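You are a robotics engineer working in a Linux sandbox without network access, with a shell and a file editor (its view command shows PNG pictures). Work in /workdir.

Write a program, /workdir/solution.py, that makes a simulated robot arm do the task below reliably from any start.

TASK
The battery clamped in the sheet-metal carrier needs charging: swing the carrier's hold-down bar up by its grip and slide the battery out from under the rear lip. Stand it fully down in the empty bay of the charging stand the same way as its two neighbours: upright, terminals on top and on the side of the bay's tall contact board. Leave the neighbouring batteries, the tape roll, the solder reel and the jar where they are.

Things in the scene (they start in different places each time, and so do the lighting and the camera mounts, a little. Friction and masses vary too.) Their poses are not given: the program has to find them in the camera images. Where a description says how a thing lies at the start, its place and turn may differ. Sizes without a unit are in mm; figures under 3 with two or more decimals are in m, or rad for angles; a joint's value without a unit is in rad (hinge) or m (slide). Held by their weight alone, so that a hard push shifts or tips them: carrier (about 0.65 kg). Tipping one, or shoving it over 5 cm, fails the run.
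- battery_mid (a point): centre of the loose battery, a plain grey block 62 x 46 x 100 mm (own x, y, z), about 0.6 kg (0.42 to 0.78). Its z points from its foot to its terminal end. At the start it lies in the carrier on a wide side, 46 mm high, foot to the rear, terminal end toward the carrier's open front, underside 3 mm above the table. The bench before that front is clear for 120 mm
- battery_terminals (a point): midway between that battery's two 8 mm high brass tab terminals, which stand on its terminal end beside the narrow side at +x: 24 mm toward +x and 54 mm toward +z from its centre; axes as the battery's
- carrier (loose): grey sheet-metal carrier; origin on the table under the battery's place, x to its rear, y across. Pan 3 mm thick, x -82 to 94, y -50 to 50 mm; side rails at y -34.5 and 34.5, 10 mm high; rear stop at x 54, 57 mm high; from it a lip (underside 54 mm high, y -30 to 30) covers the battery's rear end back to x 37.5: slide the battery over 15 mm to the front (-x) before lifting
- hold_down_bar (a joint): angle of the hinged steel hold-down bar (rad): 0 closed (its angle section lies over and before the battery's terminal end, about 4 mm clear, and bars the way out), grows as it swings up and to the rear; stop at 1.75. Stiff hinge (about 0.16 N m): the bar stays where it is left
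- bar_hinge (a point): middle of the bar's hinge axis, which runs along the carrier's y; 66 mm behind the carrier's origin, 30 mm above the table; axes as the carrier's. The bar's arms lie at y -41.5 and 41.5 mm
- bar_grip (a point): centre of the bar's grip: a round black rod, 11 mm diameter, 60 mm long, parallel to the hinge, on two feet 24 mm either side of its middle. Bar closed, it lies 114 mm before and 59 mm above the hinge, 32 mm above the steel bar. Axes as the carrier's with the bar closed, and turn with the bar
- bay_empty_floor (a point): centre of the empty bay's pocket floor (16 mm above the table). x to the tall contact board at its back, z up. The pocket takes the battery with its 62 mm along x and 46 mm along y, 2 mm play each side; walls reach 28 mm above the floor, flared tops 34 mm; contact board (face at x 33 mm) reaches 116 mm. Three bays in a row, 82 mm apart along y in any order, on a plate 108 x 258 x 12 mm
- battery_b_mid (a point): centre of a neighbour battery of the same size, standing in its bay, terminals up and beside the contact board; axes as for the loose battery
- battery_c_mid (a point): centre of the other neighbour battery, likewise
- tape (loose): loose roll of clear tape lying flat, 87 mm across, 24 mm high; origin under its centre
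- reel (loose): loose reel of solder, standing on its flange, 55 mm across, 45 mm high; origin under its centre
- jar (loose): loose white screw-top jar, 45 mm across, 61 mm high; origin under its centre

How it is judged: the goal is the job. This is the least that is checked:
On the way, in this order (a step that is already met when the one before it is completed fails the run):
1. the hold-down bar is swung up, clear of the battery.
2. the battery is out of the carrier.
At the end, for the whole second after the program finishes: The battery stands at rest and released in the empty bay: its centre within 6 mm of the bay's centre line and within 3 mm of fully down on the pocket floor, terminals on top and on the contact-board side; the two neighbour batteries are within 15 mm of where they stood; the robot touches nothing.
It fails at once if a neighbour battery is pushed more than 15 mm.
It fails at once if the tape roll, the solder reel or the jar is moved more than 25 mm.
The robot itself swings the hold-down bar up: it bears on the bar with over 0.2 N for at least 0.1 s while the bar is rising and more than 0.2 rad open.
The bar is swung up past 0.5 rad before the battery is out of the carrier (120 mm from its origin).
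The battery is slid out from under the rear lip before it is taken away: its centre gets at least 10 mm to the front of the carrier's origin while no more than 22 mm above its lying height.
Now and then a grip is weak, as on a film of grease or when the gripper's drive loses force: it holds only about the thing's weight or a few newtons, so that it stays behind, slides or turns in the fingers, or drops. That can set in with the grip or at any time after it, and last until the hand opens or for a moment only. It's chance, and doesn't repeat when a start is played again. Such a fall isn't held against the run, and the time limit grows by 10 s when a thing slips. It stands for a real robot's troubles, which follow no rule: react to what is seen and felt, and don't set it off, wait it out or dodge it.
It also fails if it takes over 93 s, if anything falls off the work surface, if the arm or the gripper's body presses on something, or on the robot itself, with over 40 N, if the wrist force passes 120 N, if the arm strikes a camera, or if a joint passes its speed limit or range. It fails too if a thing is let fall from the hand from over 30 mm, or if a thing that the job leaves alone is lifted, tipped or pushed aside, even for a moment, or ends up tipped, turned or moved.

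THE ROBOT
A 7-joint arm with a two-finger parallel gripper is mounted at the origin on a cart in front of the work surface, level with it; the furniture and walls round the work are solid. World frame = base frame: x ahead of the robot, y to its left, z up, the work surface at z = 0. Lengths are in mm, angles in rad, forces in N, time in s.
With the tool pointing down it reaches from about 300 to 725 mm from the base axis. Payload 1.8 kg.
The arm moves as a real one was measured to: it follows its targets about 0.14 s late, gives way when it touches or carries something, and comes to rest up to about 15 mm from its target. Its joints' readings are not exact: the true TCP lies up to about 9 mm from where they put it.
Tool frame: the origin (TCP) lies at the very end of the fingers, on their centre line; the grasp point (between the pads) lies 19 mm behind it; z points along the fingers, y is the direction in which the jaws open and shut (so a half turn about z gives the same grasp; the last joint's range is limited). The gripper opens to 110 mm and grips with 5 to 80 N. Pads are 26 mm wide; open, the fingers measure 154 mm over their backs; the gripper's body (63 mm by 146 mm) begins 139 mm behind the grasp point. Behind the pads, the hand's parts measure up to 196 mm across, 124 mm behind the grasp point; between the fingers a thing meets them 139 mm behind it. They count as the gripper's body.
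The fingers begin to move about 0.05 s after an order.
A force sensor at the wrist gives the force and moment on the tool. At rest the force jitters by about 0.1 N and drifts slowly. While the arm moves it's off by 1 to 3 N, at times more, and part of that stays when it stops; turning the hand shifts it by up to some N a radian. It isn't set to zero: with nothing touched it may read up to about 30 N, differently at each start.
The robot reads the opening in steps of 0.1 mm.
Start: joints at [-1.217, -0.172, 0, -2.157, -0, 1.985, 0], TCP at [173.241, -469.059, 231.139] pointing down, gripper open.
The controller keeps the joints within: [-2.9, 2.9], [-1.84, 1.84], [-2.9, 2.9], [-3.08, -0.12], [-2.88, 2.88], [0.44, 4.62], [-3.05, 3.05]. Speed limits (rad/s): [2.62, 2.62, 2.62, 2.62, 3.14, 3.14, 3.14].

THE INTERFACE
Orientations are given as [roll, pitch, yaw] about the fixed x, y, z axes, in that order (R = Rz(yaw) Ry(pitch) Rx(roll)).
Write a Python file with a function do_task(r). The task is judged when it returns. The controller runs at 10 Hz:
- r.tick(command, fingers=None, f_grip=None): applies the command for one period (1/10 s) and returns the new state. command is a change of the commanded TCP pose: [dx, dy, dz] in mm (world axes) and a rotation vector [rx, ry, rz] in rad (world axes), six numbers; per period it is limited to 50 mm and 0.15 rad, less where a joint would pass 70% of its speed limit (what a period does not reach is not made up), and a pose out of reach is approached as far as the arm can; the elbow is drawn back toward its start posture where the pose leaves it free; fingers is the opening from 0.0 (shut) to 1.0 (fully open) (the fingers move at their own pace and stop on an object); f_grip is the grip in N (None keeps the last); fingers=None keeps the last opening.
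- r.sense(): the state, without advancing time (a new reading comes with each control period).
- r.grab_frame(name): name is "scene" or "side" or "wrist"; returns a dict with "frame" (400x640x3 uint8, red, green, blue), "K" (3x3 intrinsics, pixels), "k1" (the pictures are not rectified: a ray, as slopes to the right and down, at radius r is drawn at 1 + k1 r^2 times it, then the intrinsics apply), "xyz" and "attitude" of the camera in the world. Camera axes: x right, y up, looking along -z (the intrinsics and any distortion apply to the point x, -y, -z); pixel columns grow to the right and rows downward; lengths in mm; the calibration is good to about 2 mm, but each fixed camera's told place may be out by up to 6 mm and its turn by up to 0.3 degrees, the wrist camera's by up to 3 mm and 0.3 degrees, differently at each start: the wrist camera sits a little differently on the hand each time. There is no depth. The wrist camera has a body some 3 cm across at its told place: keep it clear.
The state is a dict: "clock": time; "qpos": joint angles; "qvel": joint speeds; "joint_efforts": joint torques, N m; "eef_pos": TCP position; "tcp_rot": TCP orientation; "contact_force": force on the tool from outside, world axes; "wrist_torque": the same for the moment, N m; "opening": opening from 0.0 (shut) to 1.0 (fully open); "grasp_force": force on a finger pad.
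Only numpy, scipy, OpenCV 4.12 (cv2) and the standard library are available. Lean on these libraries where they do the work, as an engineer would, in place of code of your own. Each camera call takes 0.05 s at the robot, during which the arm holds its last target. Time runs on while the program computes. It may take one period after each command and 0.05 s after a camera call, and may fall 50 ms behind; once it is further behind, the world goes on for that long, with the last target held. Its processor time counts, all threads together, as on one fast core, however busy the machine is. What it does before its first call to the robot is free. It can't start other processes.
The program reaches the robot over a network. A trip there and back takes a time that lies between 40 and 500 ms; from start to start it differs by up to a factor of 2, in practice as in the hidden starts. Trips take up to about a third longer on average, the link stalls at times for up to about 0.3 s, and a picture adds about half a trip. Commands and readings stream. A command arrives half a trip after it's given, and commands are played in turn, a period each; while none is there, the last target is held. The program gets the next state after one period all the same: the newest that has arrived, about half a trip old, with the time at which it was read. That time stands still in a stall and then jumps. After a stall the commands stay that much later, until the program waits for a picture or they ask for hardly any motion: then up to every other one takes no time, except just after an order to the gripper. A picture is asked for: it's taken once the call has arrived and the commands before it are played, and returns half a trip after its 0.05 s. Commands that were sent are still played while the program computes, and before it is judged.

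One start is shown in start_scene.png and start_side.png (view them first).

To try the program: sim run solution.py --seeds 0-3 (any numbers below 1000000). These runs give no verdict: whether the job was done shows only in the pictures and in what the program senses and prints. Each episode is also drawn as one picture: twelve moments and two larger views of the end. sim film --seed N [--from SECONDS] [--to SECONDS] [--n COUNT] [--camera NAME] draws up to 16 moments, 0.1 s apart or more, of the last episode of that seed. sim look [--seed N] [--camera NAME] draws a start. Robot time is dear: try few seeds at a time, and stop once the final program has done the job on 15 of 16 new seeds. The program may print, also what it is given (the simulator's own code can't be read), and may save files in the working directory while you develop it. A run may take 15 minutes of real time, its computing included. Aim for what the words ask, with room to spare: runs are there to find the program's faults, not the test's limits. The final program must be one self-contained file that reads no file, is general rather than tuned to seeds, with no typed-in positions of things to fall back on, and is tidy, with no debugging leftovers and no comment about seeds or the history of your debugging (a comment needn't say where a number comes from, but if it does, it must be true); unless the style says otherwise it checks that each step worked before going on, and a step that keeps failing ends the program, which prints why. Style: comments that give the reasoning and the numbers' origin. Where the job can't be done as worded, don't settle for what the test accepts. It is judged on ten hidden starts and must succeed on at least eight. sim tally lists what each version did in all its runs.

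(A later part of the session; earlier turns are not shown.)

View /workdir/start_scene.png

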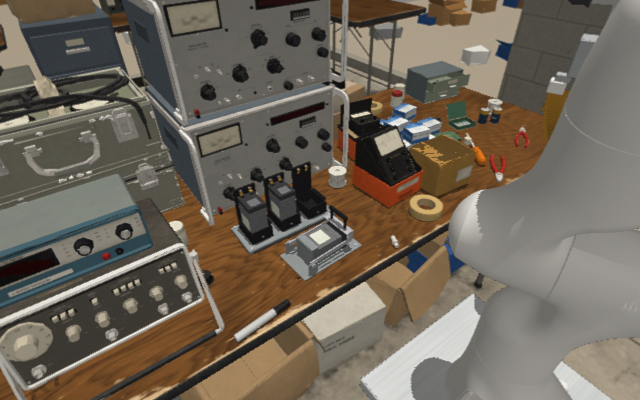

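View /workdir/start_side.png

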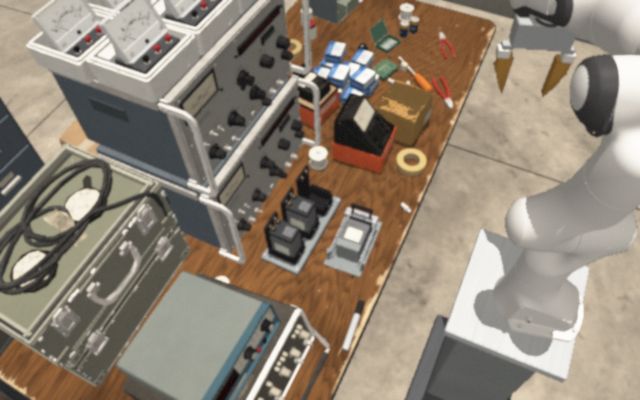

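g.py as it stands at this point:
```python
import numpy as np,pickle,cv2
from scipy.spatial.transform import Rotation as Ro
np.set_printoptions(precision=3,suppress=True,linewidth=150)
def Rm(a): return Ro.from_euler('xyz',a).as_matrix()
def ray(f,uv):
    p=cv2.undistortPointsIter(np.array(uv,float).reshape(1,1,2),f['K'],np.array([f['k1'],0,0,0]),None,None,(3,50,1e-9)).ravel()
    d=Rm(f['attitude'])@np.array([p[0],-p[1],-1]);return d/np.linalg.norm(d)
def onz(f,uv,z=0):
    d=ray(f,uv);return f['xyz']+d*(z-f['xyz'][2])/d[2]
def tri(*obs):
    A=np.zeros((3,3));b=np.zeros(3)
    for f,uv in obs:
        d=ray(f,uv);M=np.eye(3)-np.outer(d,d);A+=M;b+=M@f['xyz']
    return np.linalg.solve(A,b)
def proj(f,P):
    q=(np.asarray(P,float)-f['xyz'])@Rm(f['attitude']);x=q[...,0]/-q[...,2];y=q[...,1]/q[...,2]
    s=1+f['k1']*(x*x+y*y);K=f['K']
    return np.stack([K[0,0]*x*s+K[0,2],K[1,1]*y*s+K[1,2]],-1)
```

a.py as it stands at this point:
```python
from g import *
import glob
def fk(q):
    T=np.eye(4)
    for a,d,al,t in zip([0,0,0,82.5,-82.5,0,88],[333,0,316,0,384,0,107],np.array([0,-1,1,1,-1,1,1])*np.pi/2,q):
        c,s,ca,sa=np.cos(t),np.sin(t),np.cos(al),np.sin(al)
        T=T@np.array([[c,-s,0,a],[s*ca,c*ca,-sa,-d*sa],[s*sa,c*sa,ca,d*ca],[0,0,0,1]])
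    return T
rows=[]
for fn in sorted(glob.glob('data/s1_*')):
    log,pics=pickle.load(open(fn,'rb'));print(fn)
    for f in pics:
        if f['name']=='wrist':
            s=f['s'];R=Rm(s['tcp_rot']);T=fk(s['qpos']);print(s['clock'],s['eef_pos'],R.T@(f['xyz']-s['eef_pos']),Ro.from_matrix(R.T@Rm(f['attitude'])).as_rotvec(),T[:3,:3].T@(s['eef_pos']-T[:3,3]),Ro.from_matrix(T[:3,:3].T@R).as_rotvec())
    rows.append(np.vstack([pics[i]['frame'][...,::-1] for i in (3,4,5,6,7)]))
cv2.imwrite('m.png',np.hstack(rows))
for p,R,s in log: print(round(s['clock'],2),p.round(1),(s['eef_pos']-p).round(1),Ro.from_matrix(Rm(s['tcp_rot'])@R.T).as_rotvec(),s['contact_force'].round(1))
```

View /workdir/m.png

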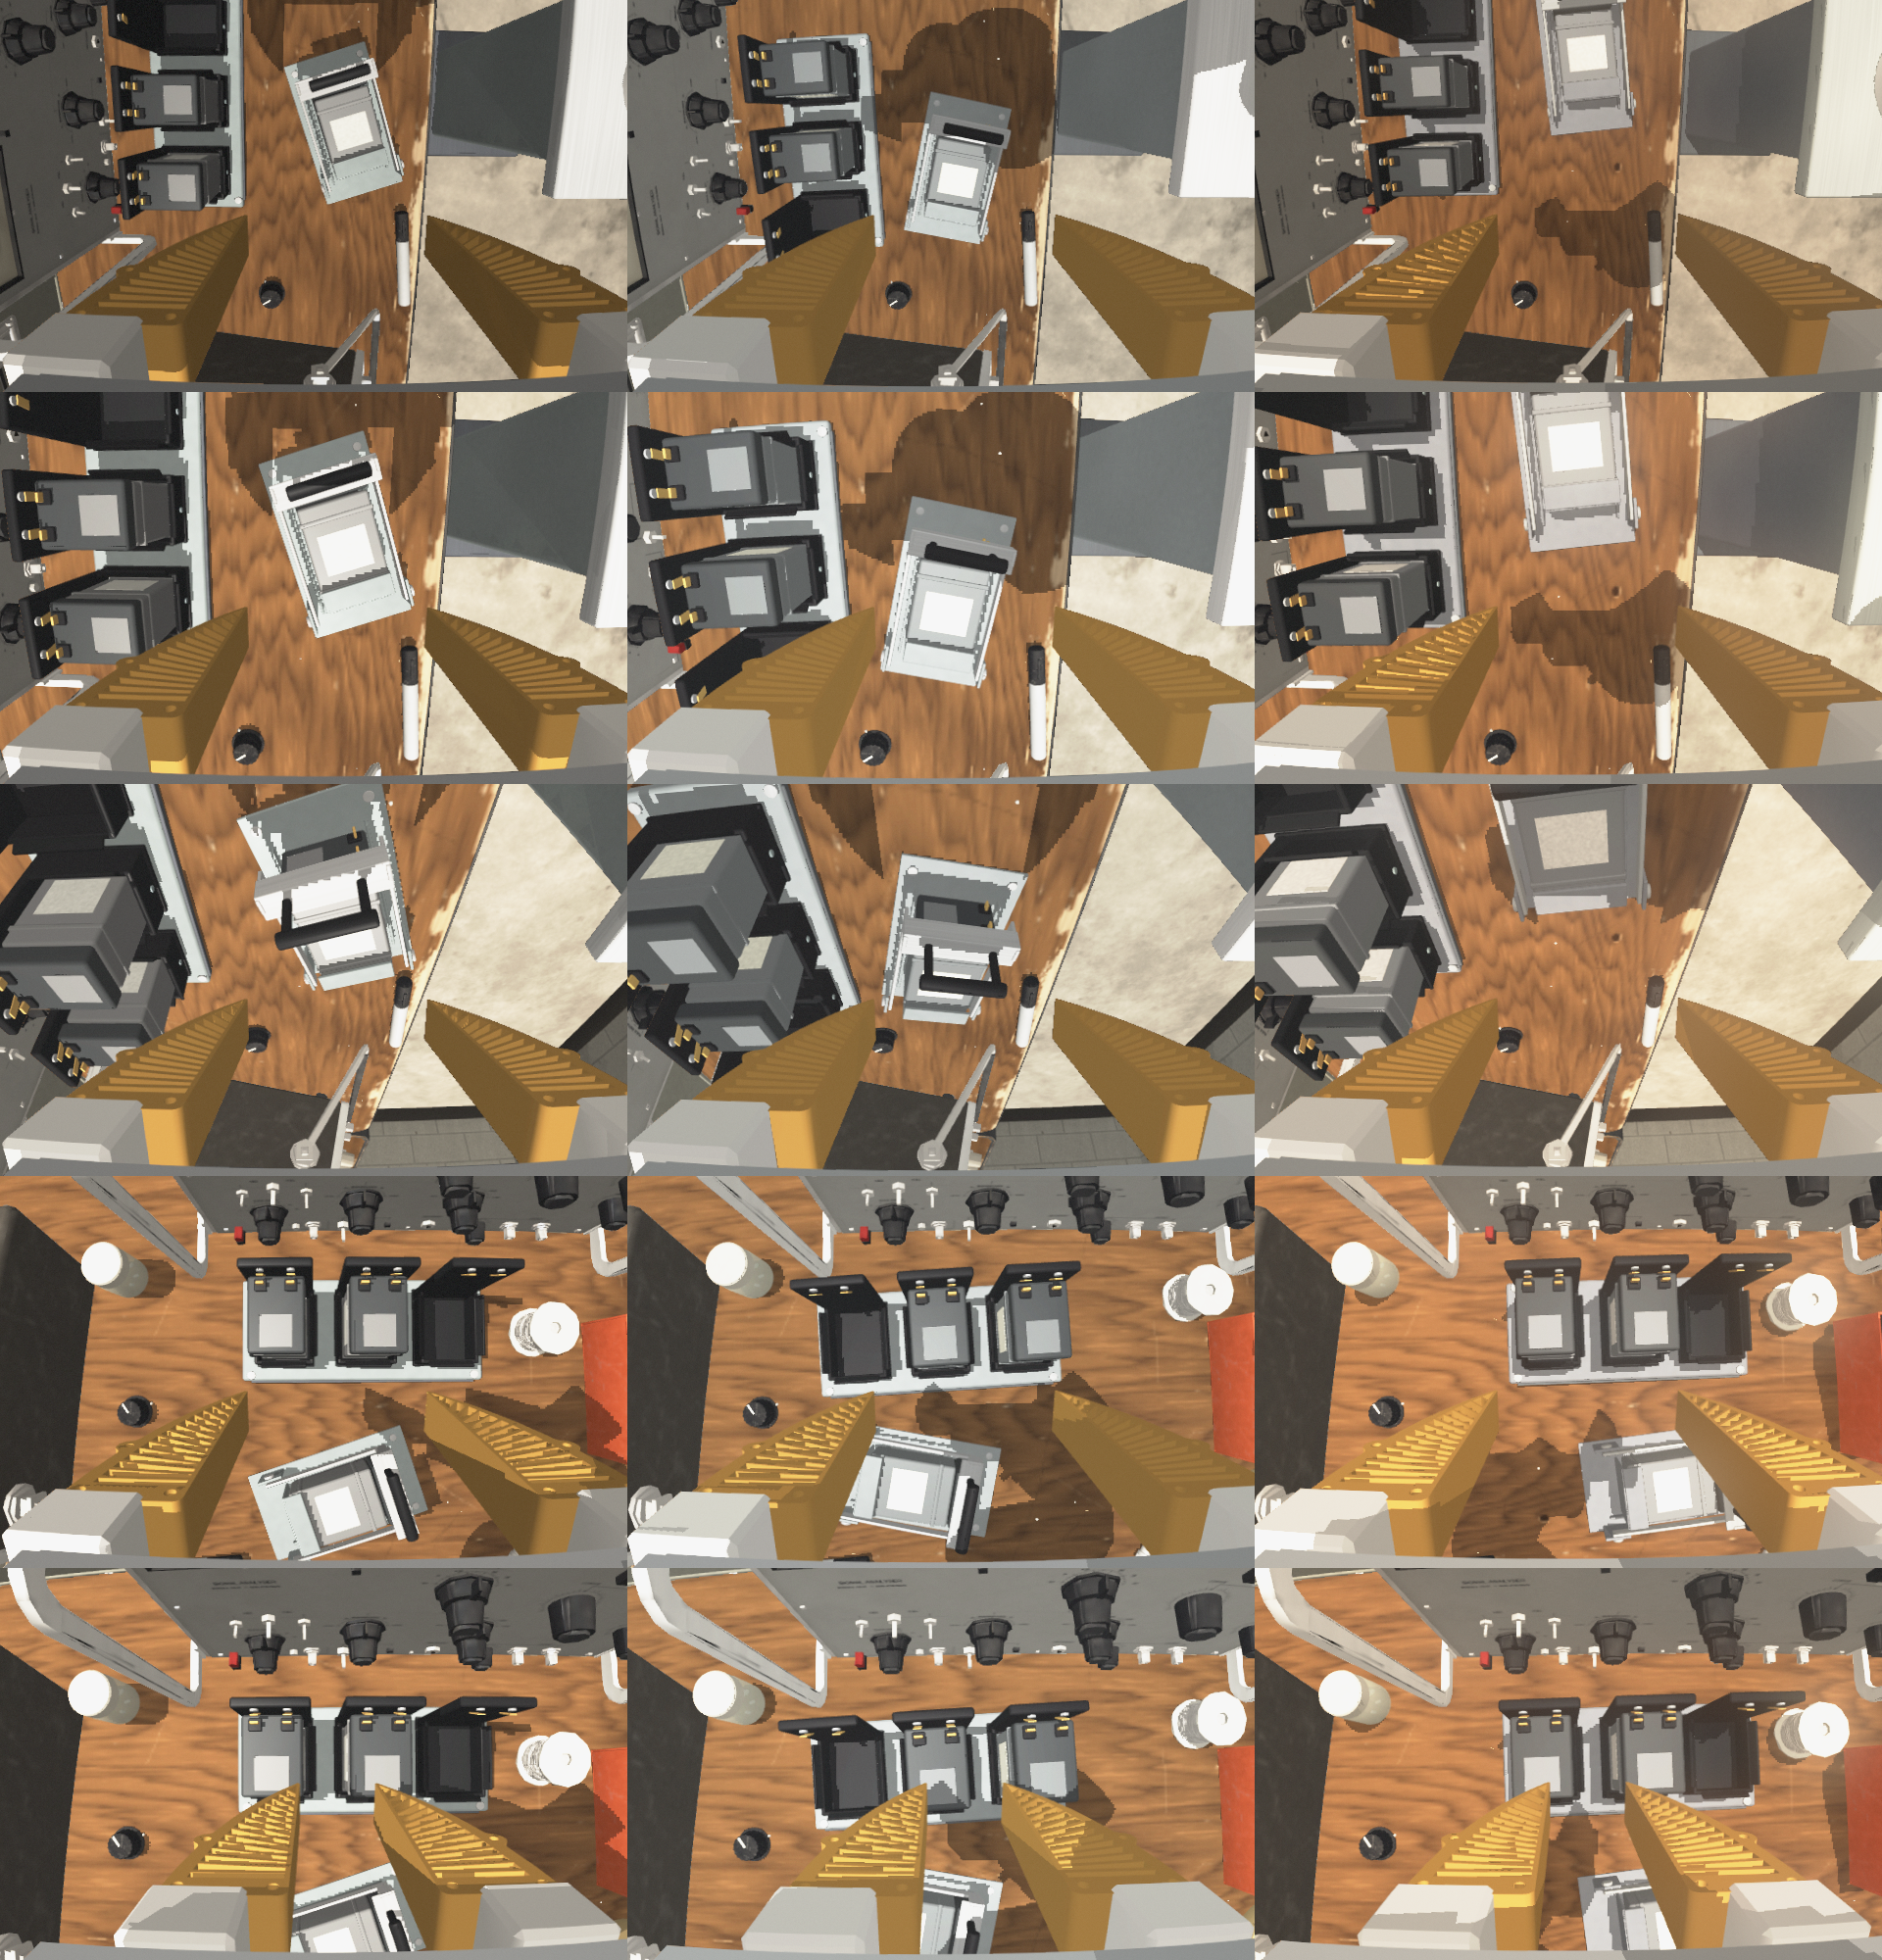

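```bash
cd /workdir; cat >> g.py <<'E'
Q0=np.array([-1.217, -0.172, 0, -2.157, -0, 1.985, 0])
def fkj(q):
    T=np.eye(4);Z=[];O=[]
    for a,d,al,t in zip([0,0,0,82.5,-82.5,0,88],[333,0,316,0,384,0,348.3],np.array([0,-1,1,1,-1,1,1])*np.pi/2,q):
        c,s,ca,sa=np.cos(t),np.sin(t),np.cos(al),np.sin(al)
        T=T@np.array([[c,-s,0,a],[s*ca,c*ca,-sa,-d*sa],[s*sa,c*sa,ca,d*ca],[0,0,0,1]]);Z.append(T[:3,2]);O.append(T[:3,3])
    Z=np.array(Z);O=np.array(O)
    return T,np.vstack([np.cross(Z,T[:3,3]-O).T,Z.T])
def err6(p,R,T): return np.r_[p-T[:3,3],Ro.from_matrix(R@T[:3,:3].T).as_rotvec()]
def plot(series,fn='m.png',w=1600,h=200):
    ims=[]
    for name,ys in series:
        im=np.full((h,w,3),255,np.uint8);lo=min(np.min(y) for y in ys);hi=max(np.max(y) for y in ys)
        Y=lambda y:(h-5-(np.asarray(y)-lo)/(hi-lo+1e-9)*(h-10))
        cv2.line(im,(0,int(np.clip(Y(0),-9,999))),(w,int(np.clip(Y(0),-9,999))),(200,200,200))
        for y,c in zip(ys,[(0,0,220),(0,160,0),(220,0,0),(0,0,0)]):
            cv2.polylines(im,[np.c_[np.linspace(0,w,len(y)),Y(y)].astype(np.int32)],False,c,1,16)
        cv2.putText(im,f'{name} {lo:.4f}..{hi:.4f}',(5,15),0,.5,(0,0,0));im[-1]=0;ims.append(im)
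    cv2.imwrite(fn,np.vstack(ims))
E
cat > a.py <<'E'
from g import *
log,pics=pickle.load(open('data/s1_667.pkl','rb'))
E=[];V=[];Q=[]
for p,R,s in log:
    q=s['qpos'].copy()
    for k in range(5):
        T,J=fkj(q);q+=np.linalg.pinv(J)@err6(p,R,T)
    E.append(q-s['qpos']);V.append(s['qvel']);Q.append(s['qpos'])
E=np.array(E);V=np.array(V);Q=np.array(Q);S=[]
for j in range(7):
    m=abs(V[:,j])>.02;c=np.linalg.lstsq(np.c_[V[m,j],np.sign(V[m,j]),np.ones(m.sum())],E[m,j],rcond=None)[0];print(j,c)
    S.append((f'q{j+1}',[np.clip(E[:,j]-c[0]*V[:,j],-.03,.03),np.clip(V[:,j]*.1,-.03,.03)]))
print(Q[::12])
plot(S)
def crop(fn,i,x,y,w=200,h=200):
    return cv2.resize(pickle.load(open(fn,'rb'))[1][i]['frame'][y:y+h,x:x+w,::-1],None,fx=4.5,fy=4.5,interpolation=cv2.INTER_CUBIC)
cv2.imwrite('n.png',np.vstack([np.hstack([crop('data/s1_2407.pkl',4,230,100),crop('data/s1_2407.pkl',5,240,60)]),np.hstack([crop('data/s1_667.pkl',6,340,50),crop('data/s1_180.pkl',5,230,0)])]))
E
python3 a.py
```

View /workdir/m.png

View /workdir/n.png

```text
0 [ 0.1   -0.003 -0.004]
1 [ 0.231  0.021 -0.015]
2 [ 0.214 -0.01   0.014]
3 [ 0.226  0.017 -0.001]
4 [0.186 0.014 0.008]
5 [ 0.211  0.003 -0.003]
6 [ 0.178  0.016 -0.004]
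[[-1.217 -0.172  0.    -2.157  0.     1.985 -0.   ]
 [-0.973 -0.564  0.29  -2.467  0.165  1.902  0.561]
 [-0.553 -0.383  0.719 -2.217  0.255  1.921  1.598]
 [-0.28  -0.263  0.499 -2.189  0.147  1.954  1.711]
 [-0.1   -0.199  0.328 -2.416  0.099  2.219  1.724]
 [-0.029 -0.166 -0.077 -2.467  0.55   2.177  1.127]
 [-0.109 -0.043 -0.157 -2.416  0.729  2.035  0.861]
 [-0.021 -0.076  0.037 -2.269  0.302  2.175  0.508]
 [ 0.065 -0.187  0.098 -2.382 -0.022  2.436  0.198]
 [ 0.081 -0.114  0.071 -2.338 -0.04   2.479  0.198]
 [ 0.098 -0.058  0.051 -2.288 -0.044  2.485  0.198]
 [ 0.108 -0.058  0.036 -2.275 -0.044  2.478  0.193]
 [ 0.11  -0.058  0.027 -2.275 -0.044  2.478  0.185]
 [ 0.11  -0.058  0.017 -2.275 -0.044  2.478  0.175]
 [ 0.111 -0.058  0.017 -2.275 -0.044  2.476  0.175]
 [ 0.112 -0.061  0.017 -2.279 -0.044  2.474  0.175]]
```

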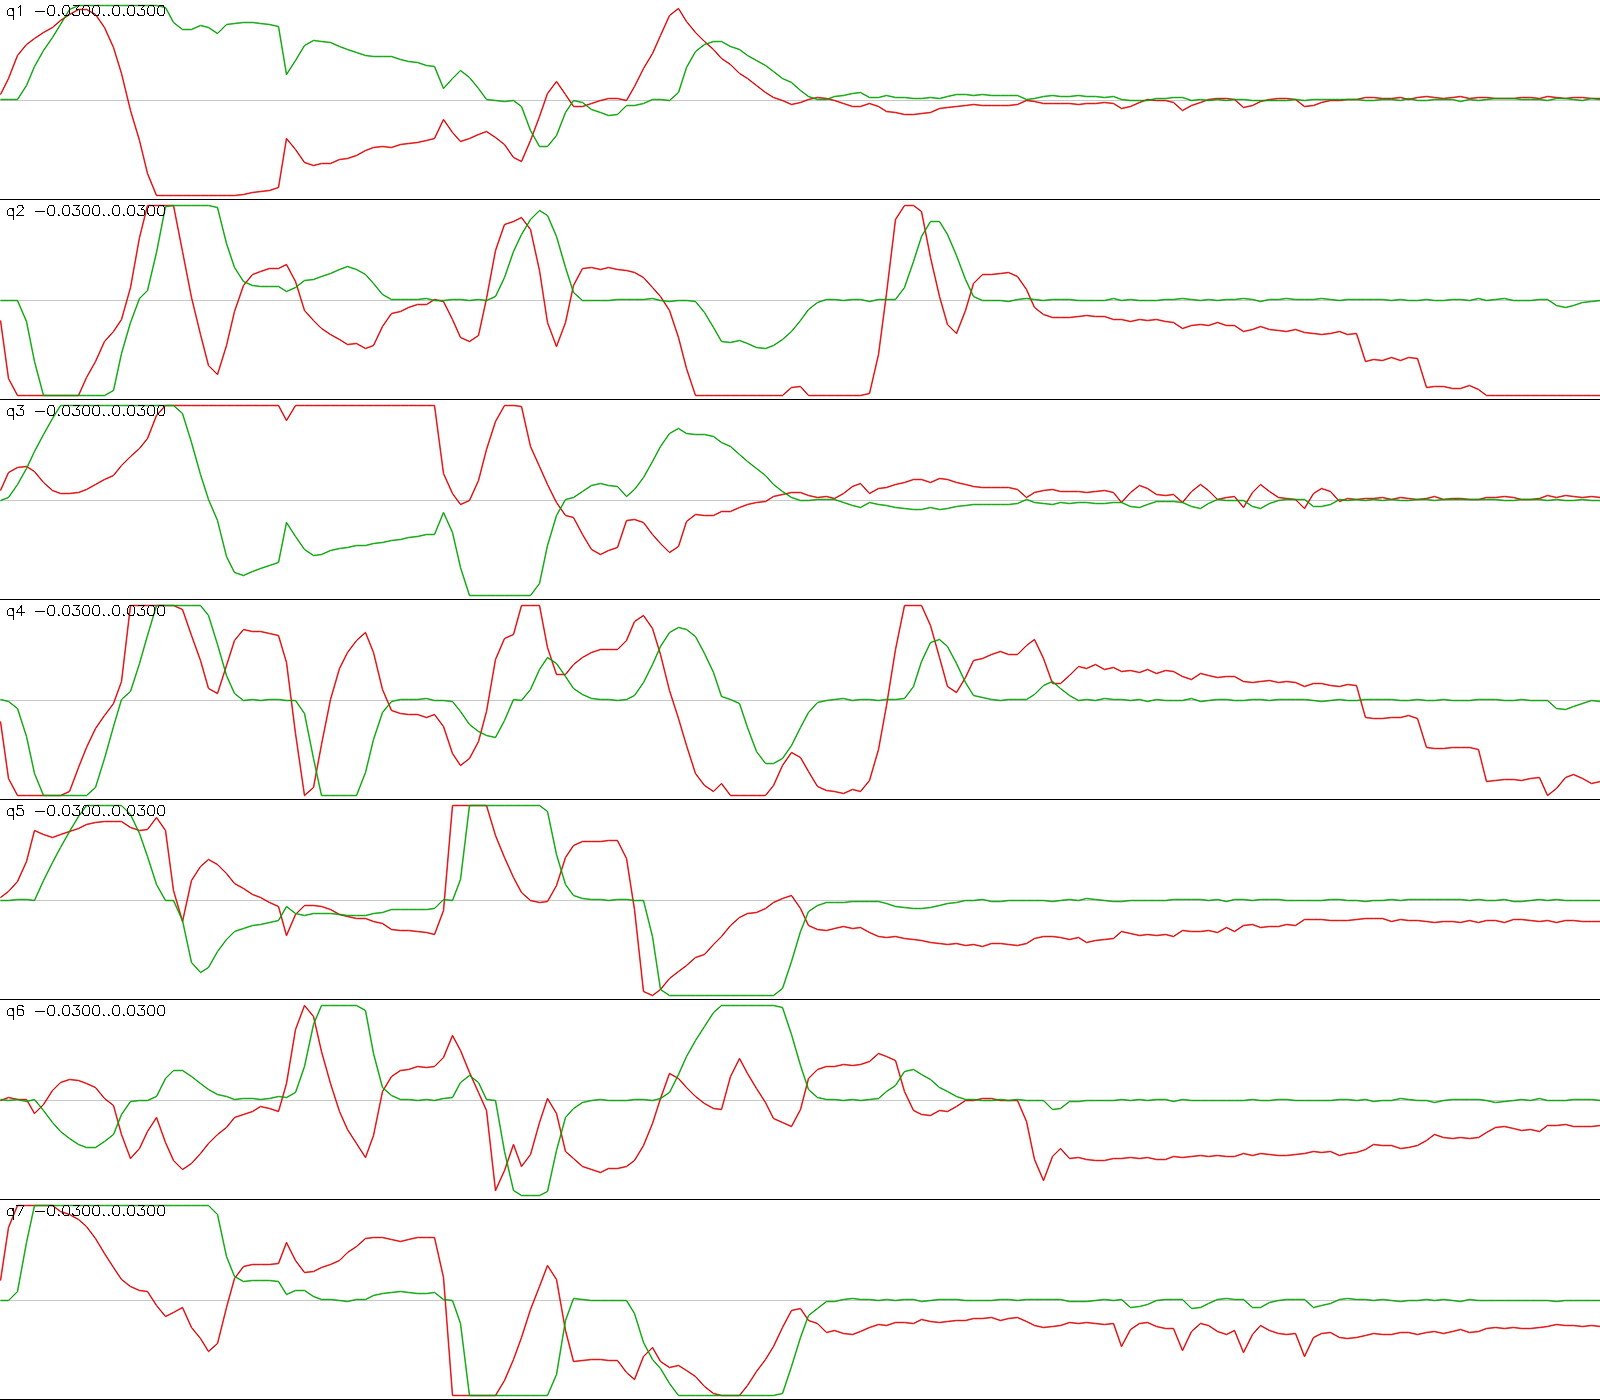

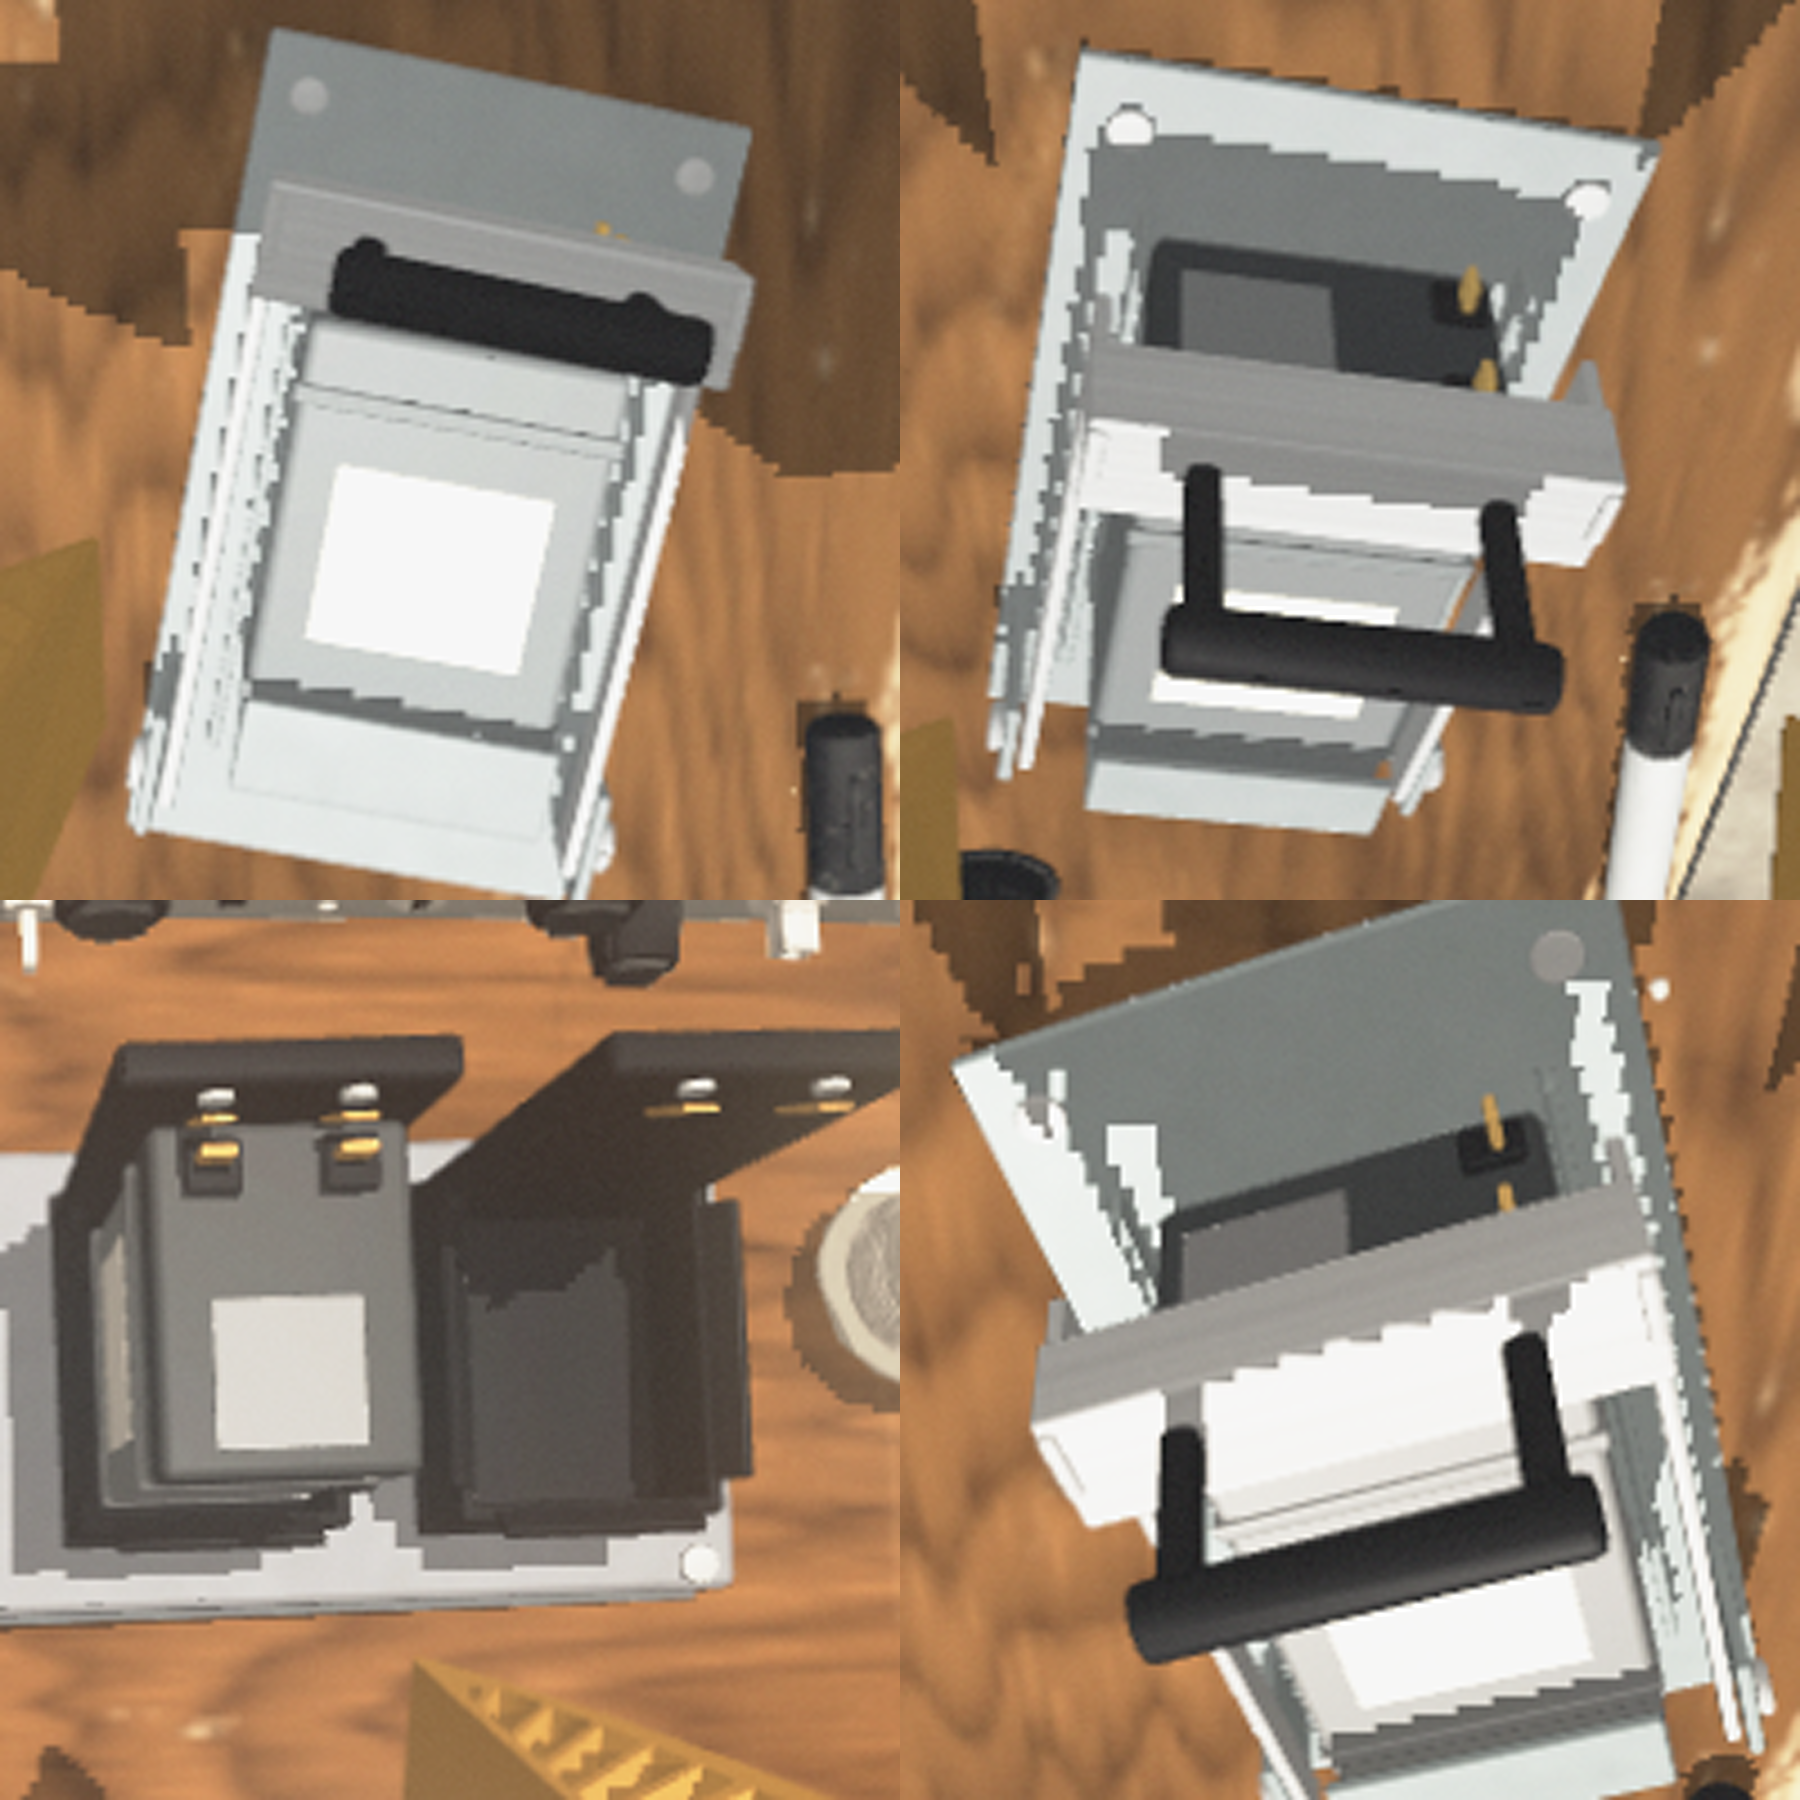

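```bash
cd /workdir; cat > a.py <<'E'
from g import *
log,pics=pickle.load(open('data/s1_667.pkl','rb'))
Kq=np.diag([40,30,50,25,35,25,10.]);
for p,R,s in log[-57::7]+[log[i] for i in (32,50,71,99,117)]:
    q=s['qpos'].copy()
    T,J=fkj(q);e=err6(p,R,T);J[:3]/=1e3;e[:3]/=1e3;dq=np.linalg.pinv(J)@e
    print(s['joint_efforts'],Kq@dq+J.T@(np.array([750]*3+[15]*3)*e),Kq@dq+J.T@(np.array([400]*3+[15]*3)*e))
print([(round(s['clock'],2),round(s['opening'],3),round(s['grasp_force'],1)) for p,R,s in log[99:130]])
S=[];W=[];V=[]
for p,R,s in log:
    q=s['qpos'].copy()
    T,J=fkj(q);e=err6(p,R,T);J[:3]/=1e3;e[:3]/=1e3;dq=np.linalg.pinv(J)@e
for f in pics: print(f['name'],f['K'].ravel(),f['k1'],f['xyz'])
E
python3 a.py
```

View /workdir/pics/film_4_0.png

```text
[  0.883 -31.552  -0.575  25.692  -0.159   3.08   -0.384] [-0.611 -2.611 -0.552  2.411 -0.975  0.172 -0.343] [-0.223 -1.449 -0.169  1.385 -0.869 -0.153 -0.343]
[  0.855 -31.621  -0.587  25.61   -0.09    3.074  -0.386] [-0.466 -2.595 -0.419  2.229 -0.881  0.099 -0.357] [-0.14  -1.459 -0.096  1.271 -0.792 -0.184 -0.357]
[  0.862 -31.681  -0.554  25.533  -0.018   3.082  -0.388] [-0.347 -2.585 -0.31   2.056 -0.781  0.03  -0.36 ] [-0.074 -1.472 -0.041  1.162 -0.706 -0.213 -0.36 ]
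[  0.861 -31.751  -0.462  25.455   0.049   3.075  -0.404] [-0.213 -2.577 -0.189  1.892 -0.674 -0.035 -0.365] [-0.    -1.485  0.021  1.058 -0.615 -0.24  -0.365]
[  0.729 -31.799  -0.44   25.387   0.129   3.089  -0.404] [-0.229 -2.568 -0.218  1.73  -0.596 -0.104 -0.366] [-0.014 -1.496 -0.006  0.956 -0.536 -0.269 -0.366]
[  0.823 -32.188  -0.352  24.89    0.116   3.073  -0.393] [-0.05  -2.605 -0.037  0.618 -0.55  -0.619 -0.358] [ 0.088 -1.643  0.099  0.254 -0.513 -0.507 -0.358]
[  0.861 -32.592  -0.304  24.413   0.11    3.067  -0.382] [-0.006 -2.665  0.01  -0.456 -0.529 -1.111 -0.342] [ 0.11  -1.803  0.124 -0.427 -0.503 -0.728 -0.342]
[  0.857 -32.994  -0.282  23.94    0.102   3.065  -0.355] [-0.01  -2.733  0.009 -1.523 -0.518 -1.6   -0.325] [ 0.105 -1.967  0.121 -1.104 -0.496 -0.947 -0.325]
[  0.853 -32.832  -0.27   23.913   0.106   3.104  -0.332] [ 0.016 -2.902  0.039 -1.449 -0.509 -1.525 -0.306] [ 0.115 -2.087  0.136 -1.071 -0.49  -0.883 -0.306]
[  0.938 -17.191  -5.631  26.138  -0.07    2.899   0.387] [-0.297 -0.146  0.273  2.837 -0.332  1.665  0.342] [-0.301  0.171  0.334  1.75  -0.423  0.885  0.342]
[  0.96  -22.743  -2.309  23.145  -0.181   2.817   0.393] [-0.733  0.118 -0.19  -0.156 -0.89   0.542  0.368] [-0.482  0.001  0.027 -0.108 -0.772  0.452  0.368]
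[ -1.535 -28.037   0.645  22.706   2.084   0.245  -0.287] [ 0.176 -2.221 -0.016  3.316  2.218 -0.444 -0.291] [ 0.027 -1.092 -0.149  1.965  1.612 -0.576 -0.291]
[  0.897 -28.256  -1.15   24.09   -0.204   3.722  -0.343] [-0.582 -3.28  -0.512  0.14  -0.896  0.11  -0.356] [-0.2   -2.372 -0.142 -0.144 -0.781  0.313 -0.356]
[  0.88  -30.418  -0.591  25.618  -0.21    3.665  -0.359] [-0.508 -2.102 -0.44   3.966 -1.02   1.926 -0.321] [-0.17  -1.065 -0.105  2.338 -0.92   1.075 -0.321]
[(10.78, 1.0, 0.0), (11.03, 1.0, 0.0), (11.12, 0.793, 0.0), (11.22, 0.49, 0.0), (11.32, 0.428, 0.0), (11.43, 0.421, 0.0), (11.53, 0.42, 0.0), (11.62, 0.42, 0.0), (11.72, 0.42, 0.0), (11.82, 0.42, 0.0), (11.93, 0.42, 0.0), (12.03, 0.42, 0.0), (12.12, 0.42, 0.0), (12.22, 0.42, 0.0), (12.32, 0.42, 0.0), (12.43, 0.42, 0.0), (12.53, 0.42, 0.0), (12.62, 0.42, 0.0), (12.72, 0.42, 0.0), (13.22, 0.42, 0.0), (13.32, 0.213, 0.0), (13.43, 0.027, 0.0), (13.53, 0.004, 0.0), (13.62, 0.004, 0.0), (13.72, 0.004, 0.0), (13.82, 0.004, 0.0), (13.93, 0.004, 0.0), (14.03, 0.004, 0.0), (14.12, 0.004, 0.0), (14.22, 0.004, 0.0), (14.46, 0.004, 0.0)]
scene [380.99    0.    316.751   0.    380.99  198.476   0.      0.      1.   ] 0.002022687179554004 [-65.443 401.057 641.824]
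side [513.502   0.    326.936   0.    513.502 195.087   0.      0.      1.   ] -0.11093372385353191 [ 211.466  677.523 1183.782]
wrist [384.199   0.    316.071   0.    384.199 199.443   0.      0.      1.   ] -0.08652121743326303 [ 212.543 -531.811  452.502]
wrist [384.199   0.    316.071   0.    384.199 199.443   0.      0.      1.   ] -0.08652121743326303 [480.213  54.739 469.535]
wrist [384.199   0.    316.071   0.    384.199 199.443   0.      0.      1.   ] -0.08652121743326303 [466.183  35.837 361.656]
wrist [384.199   0.    316.071   0.    384.199 199.443   0.      0.      1.   ] -0.08652121743326303 [ 461.432 -126.547  252.044]
wrist [384.199   0.    316.071   0.    384.199 199.443   0.      0.      1.   ] -0.08652121743326303 [562.132  95.106 416.329]
wrist [384.199   0.    316.071   0.    384.199 199.443   0.      0.      1.   ] -0.08652121743326303 [598.978  93.019 399.195]
scene [380.99    0.    316.751   0.    380.99  198.476   0.      0.      1.   ] 0.002022687179554004 [-65.443 401.057 641.824]
side [513.502   0.    326.936   0.    513.502 195.087   0.      0.      1.   ] -0.11093372385353191 [ 211.466  677.523 1183.782]
wrist [384.199   0.    316.071   0.    384.199 199.443   0.      0.      1.   ] -0.08652121743326303 [602.589  93.638 407.116]
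```

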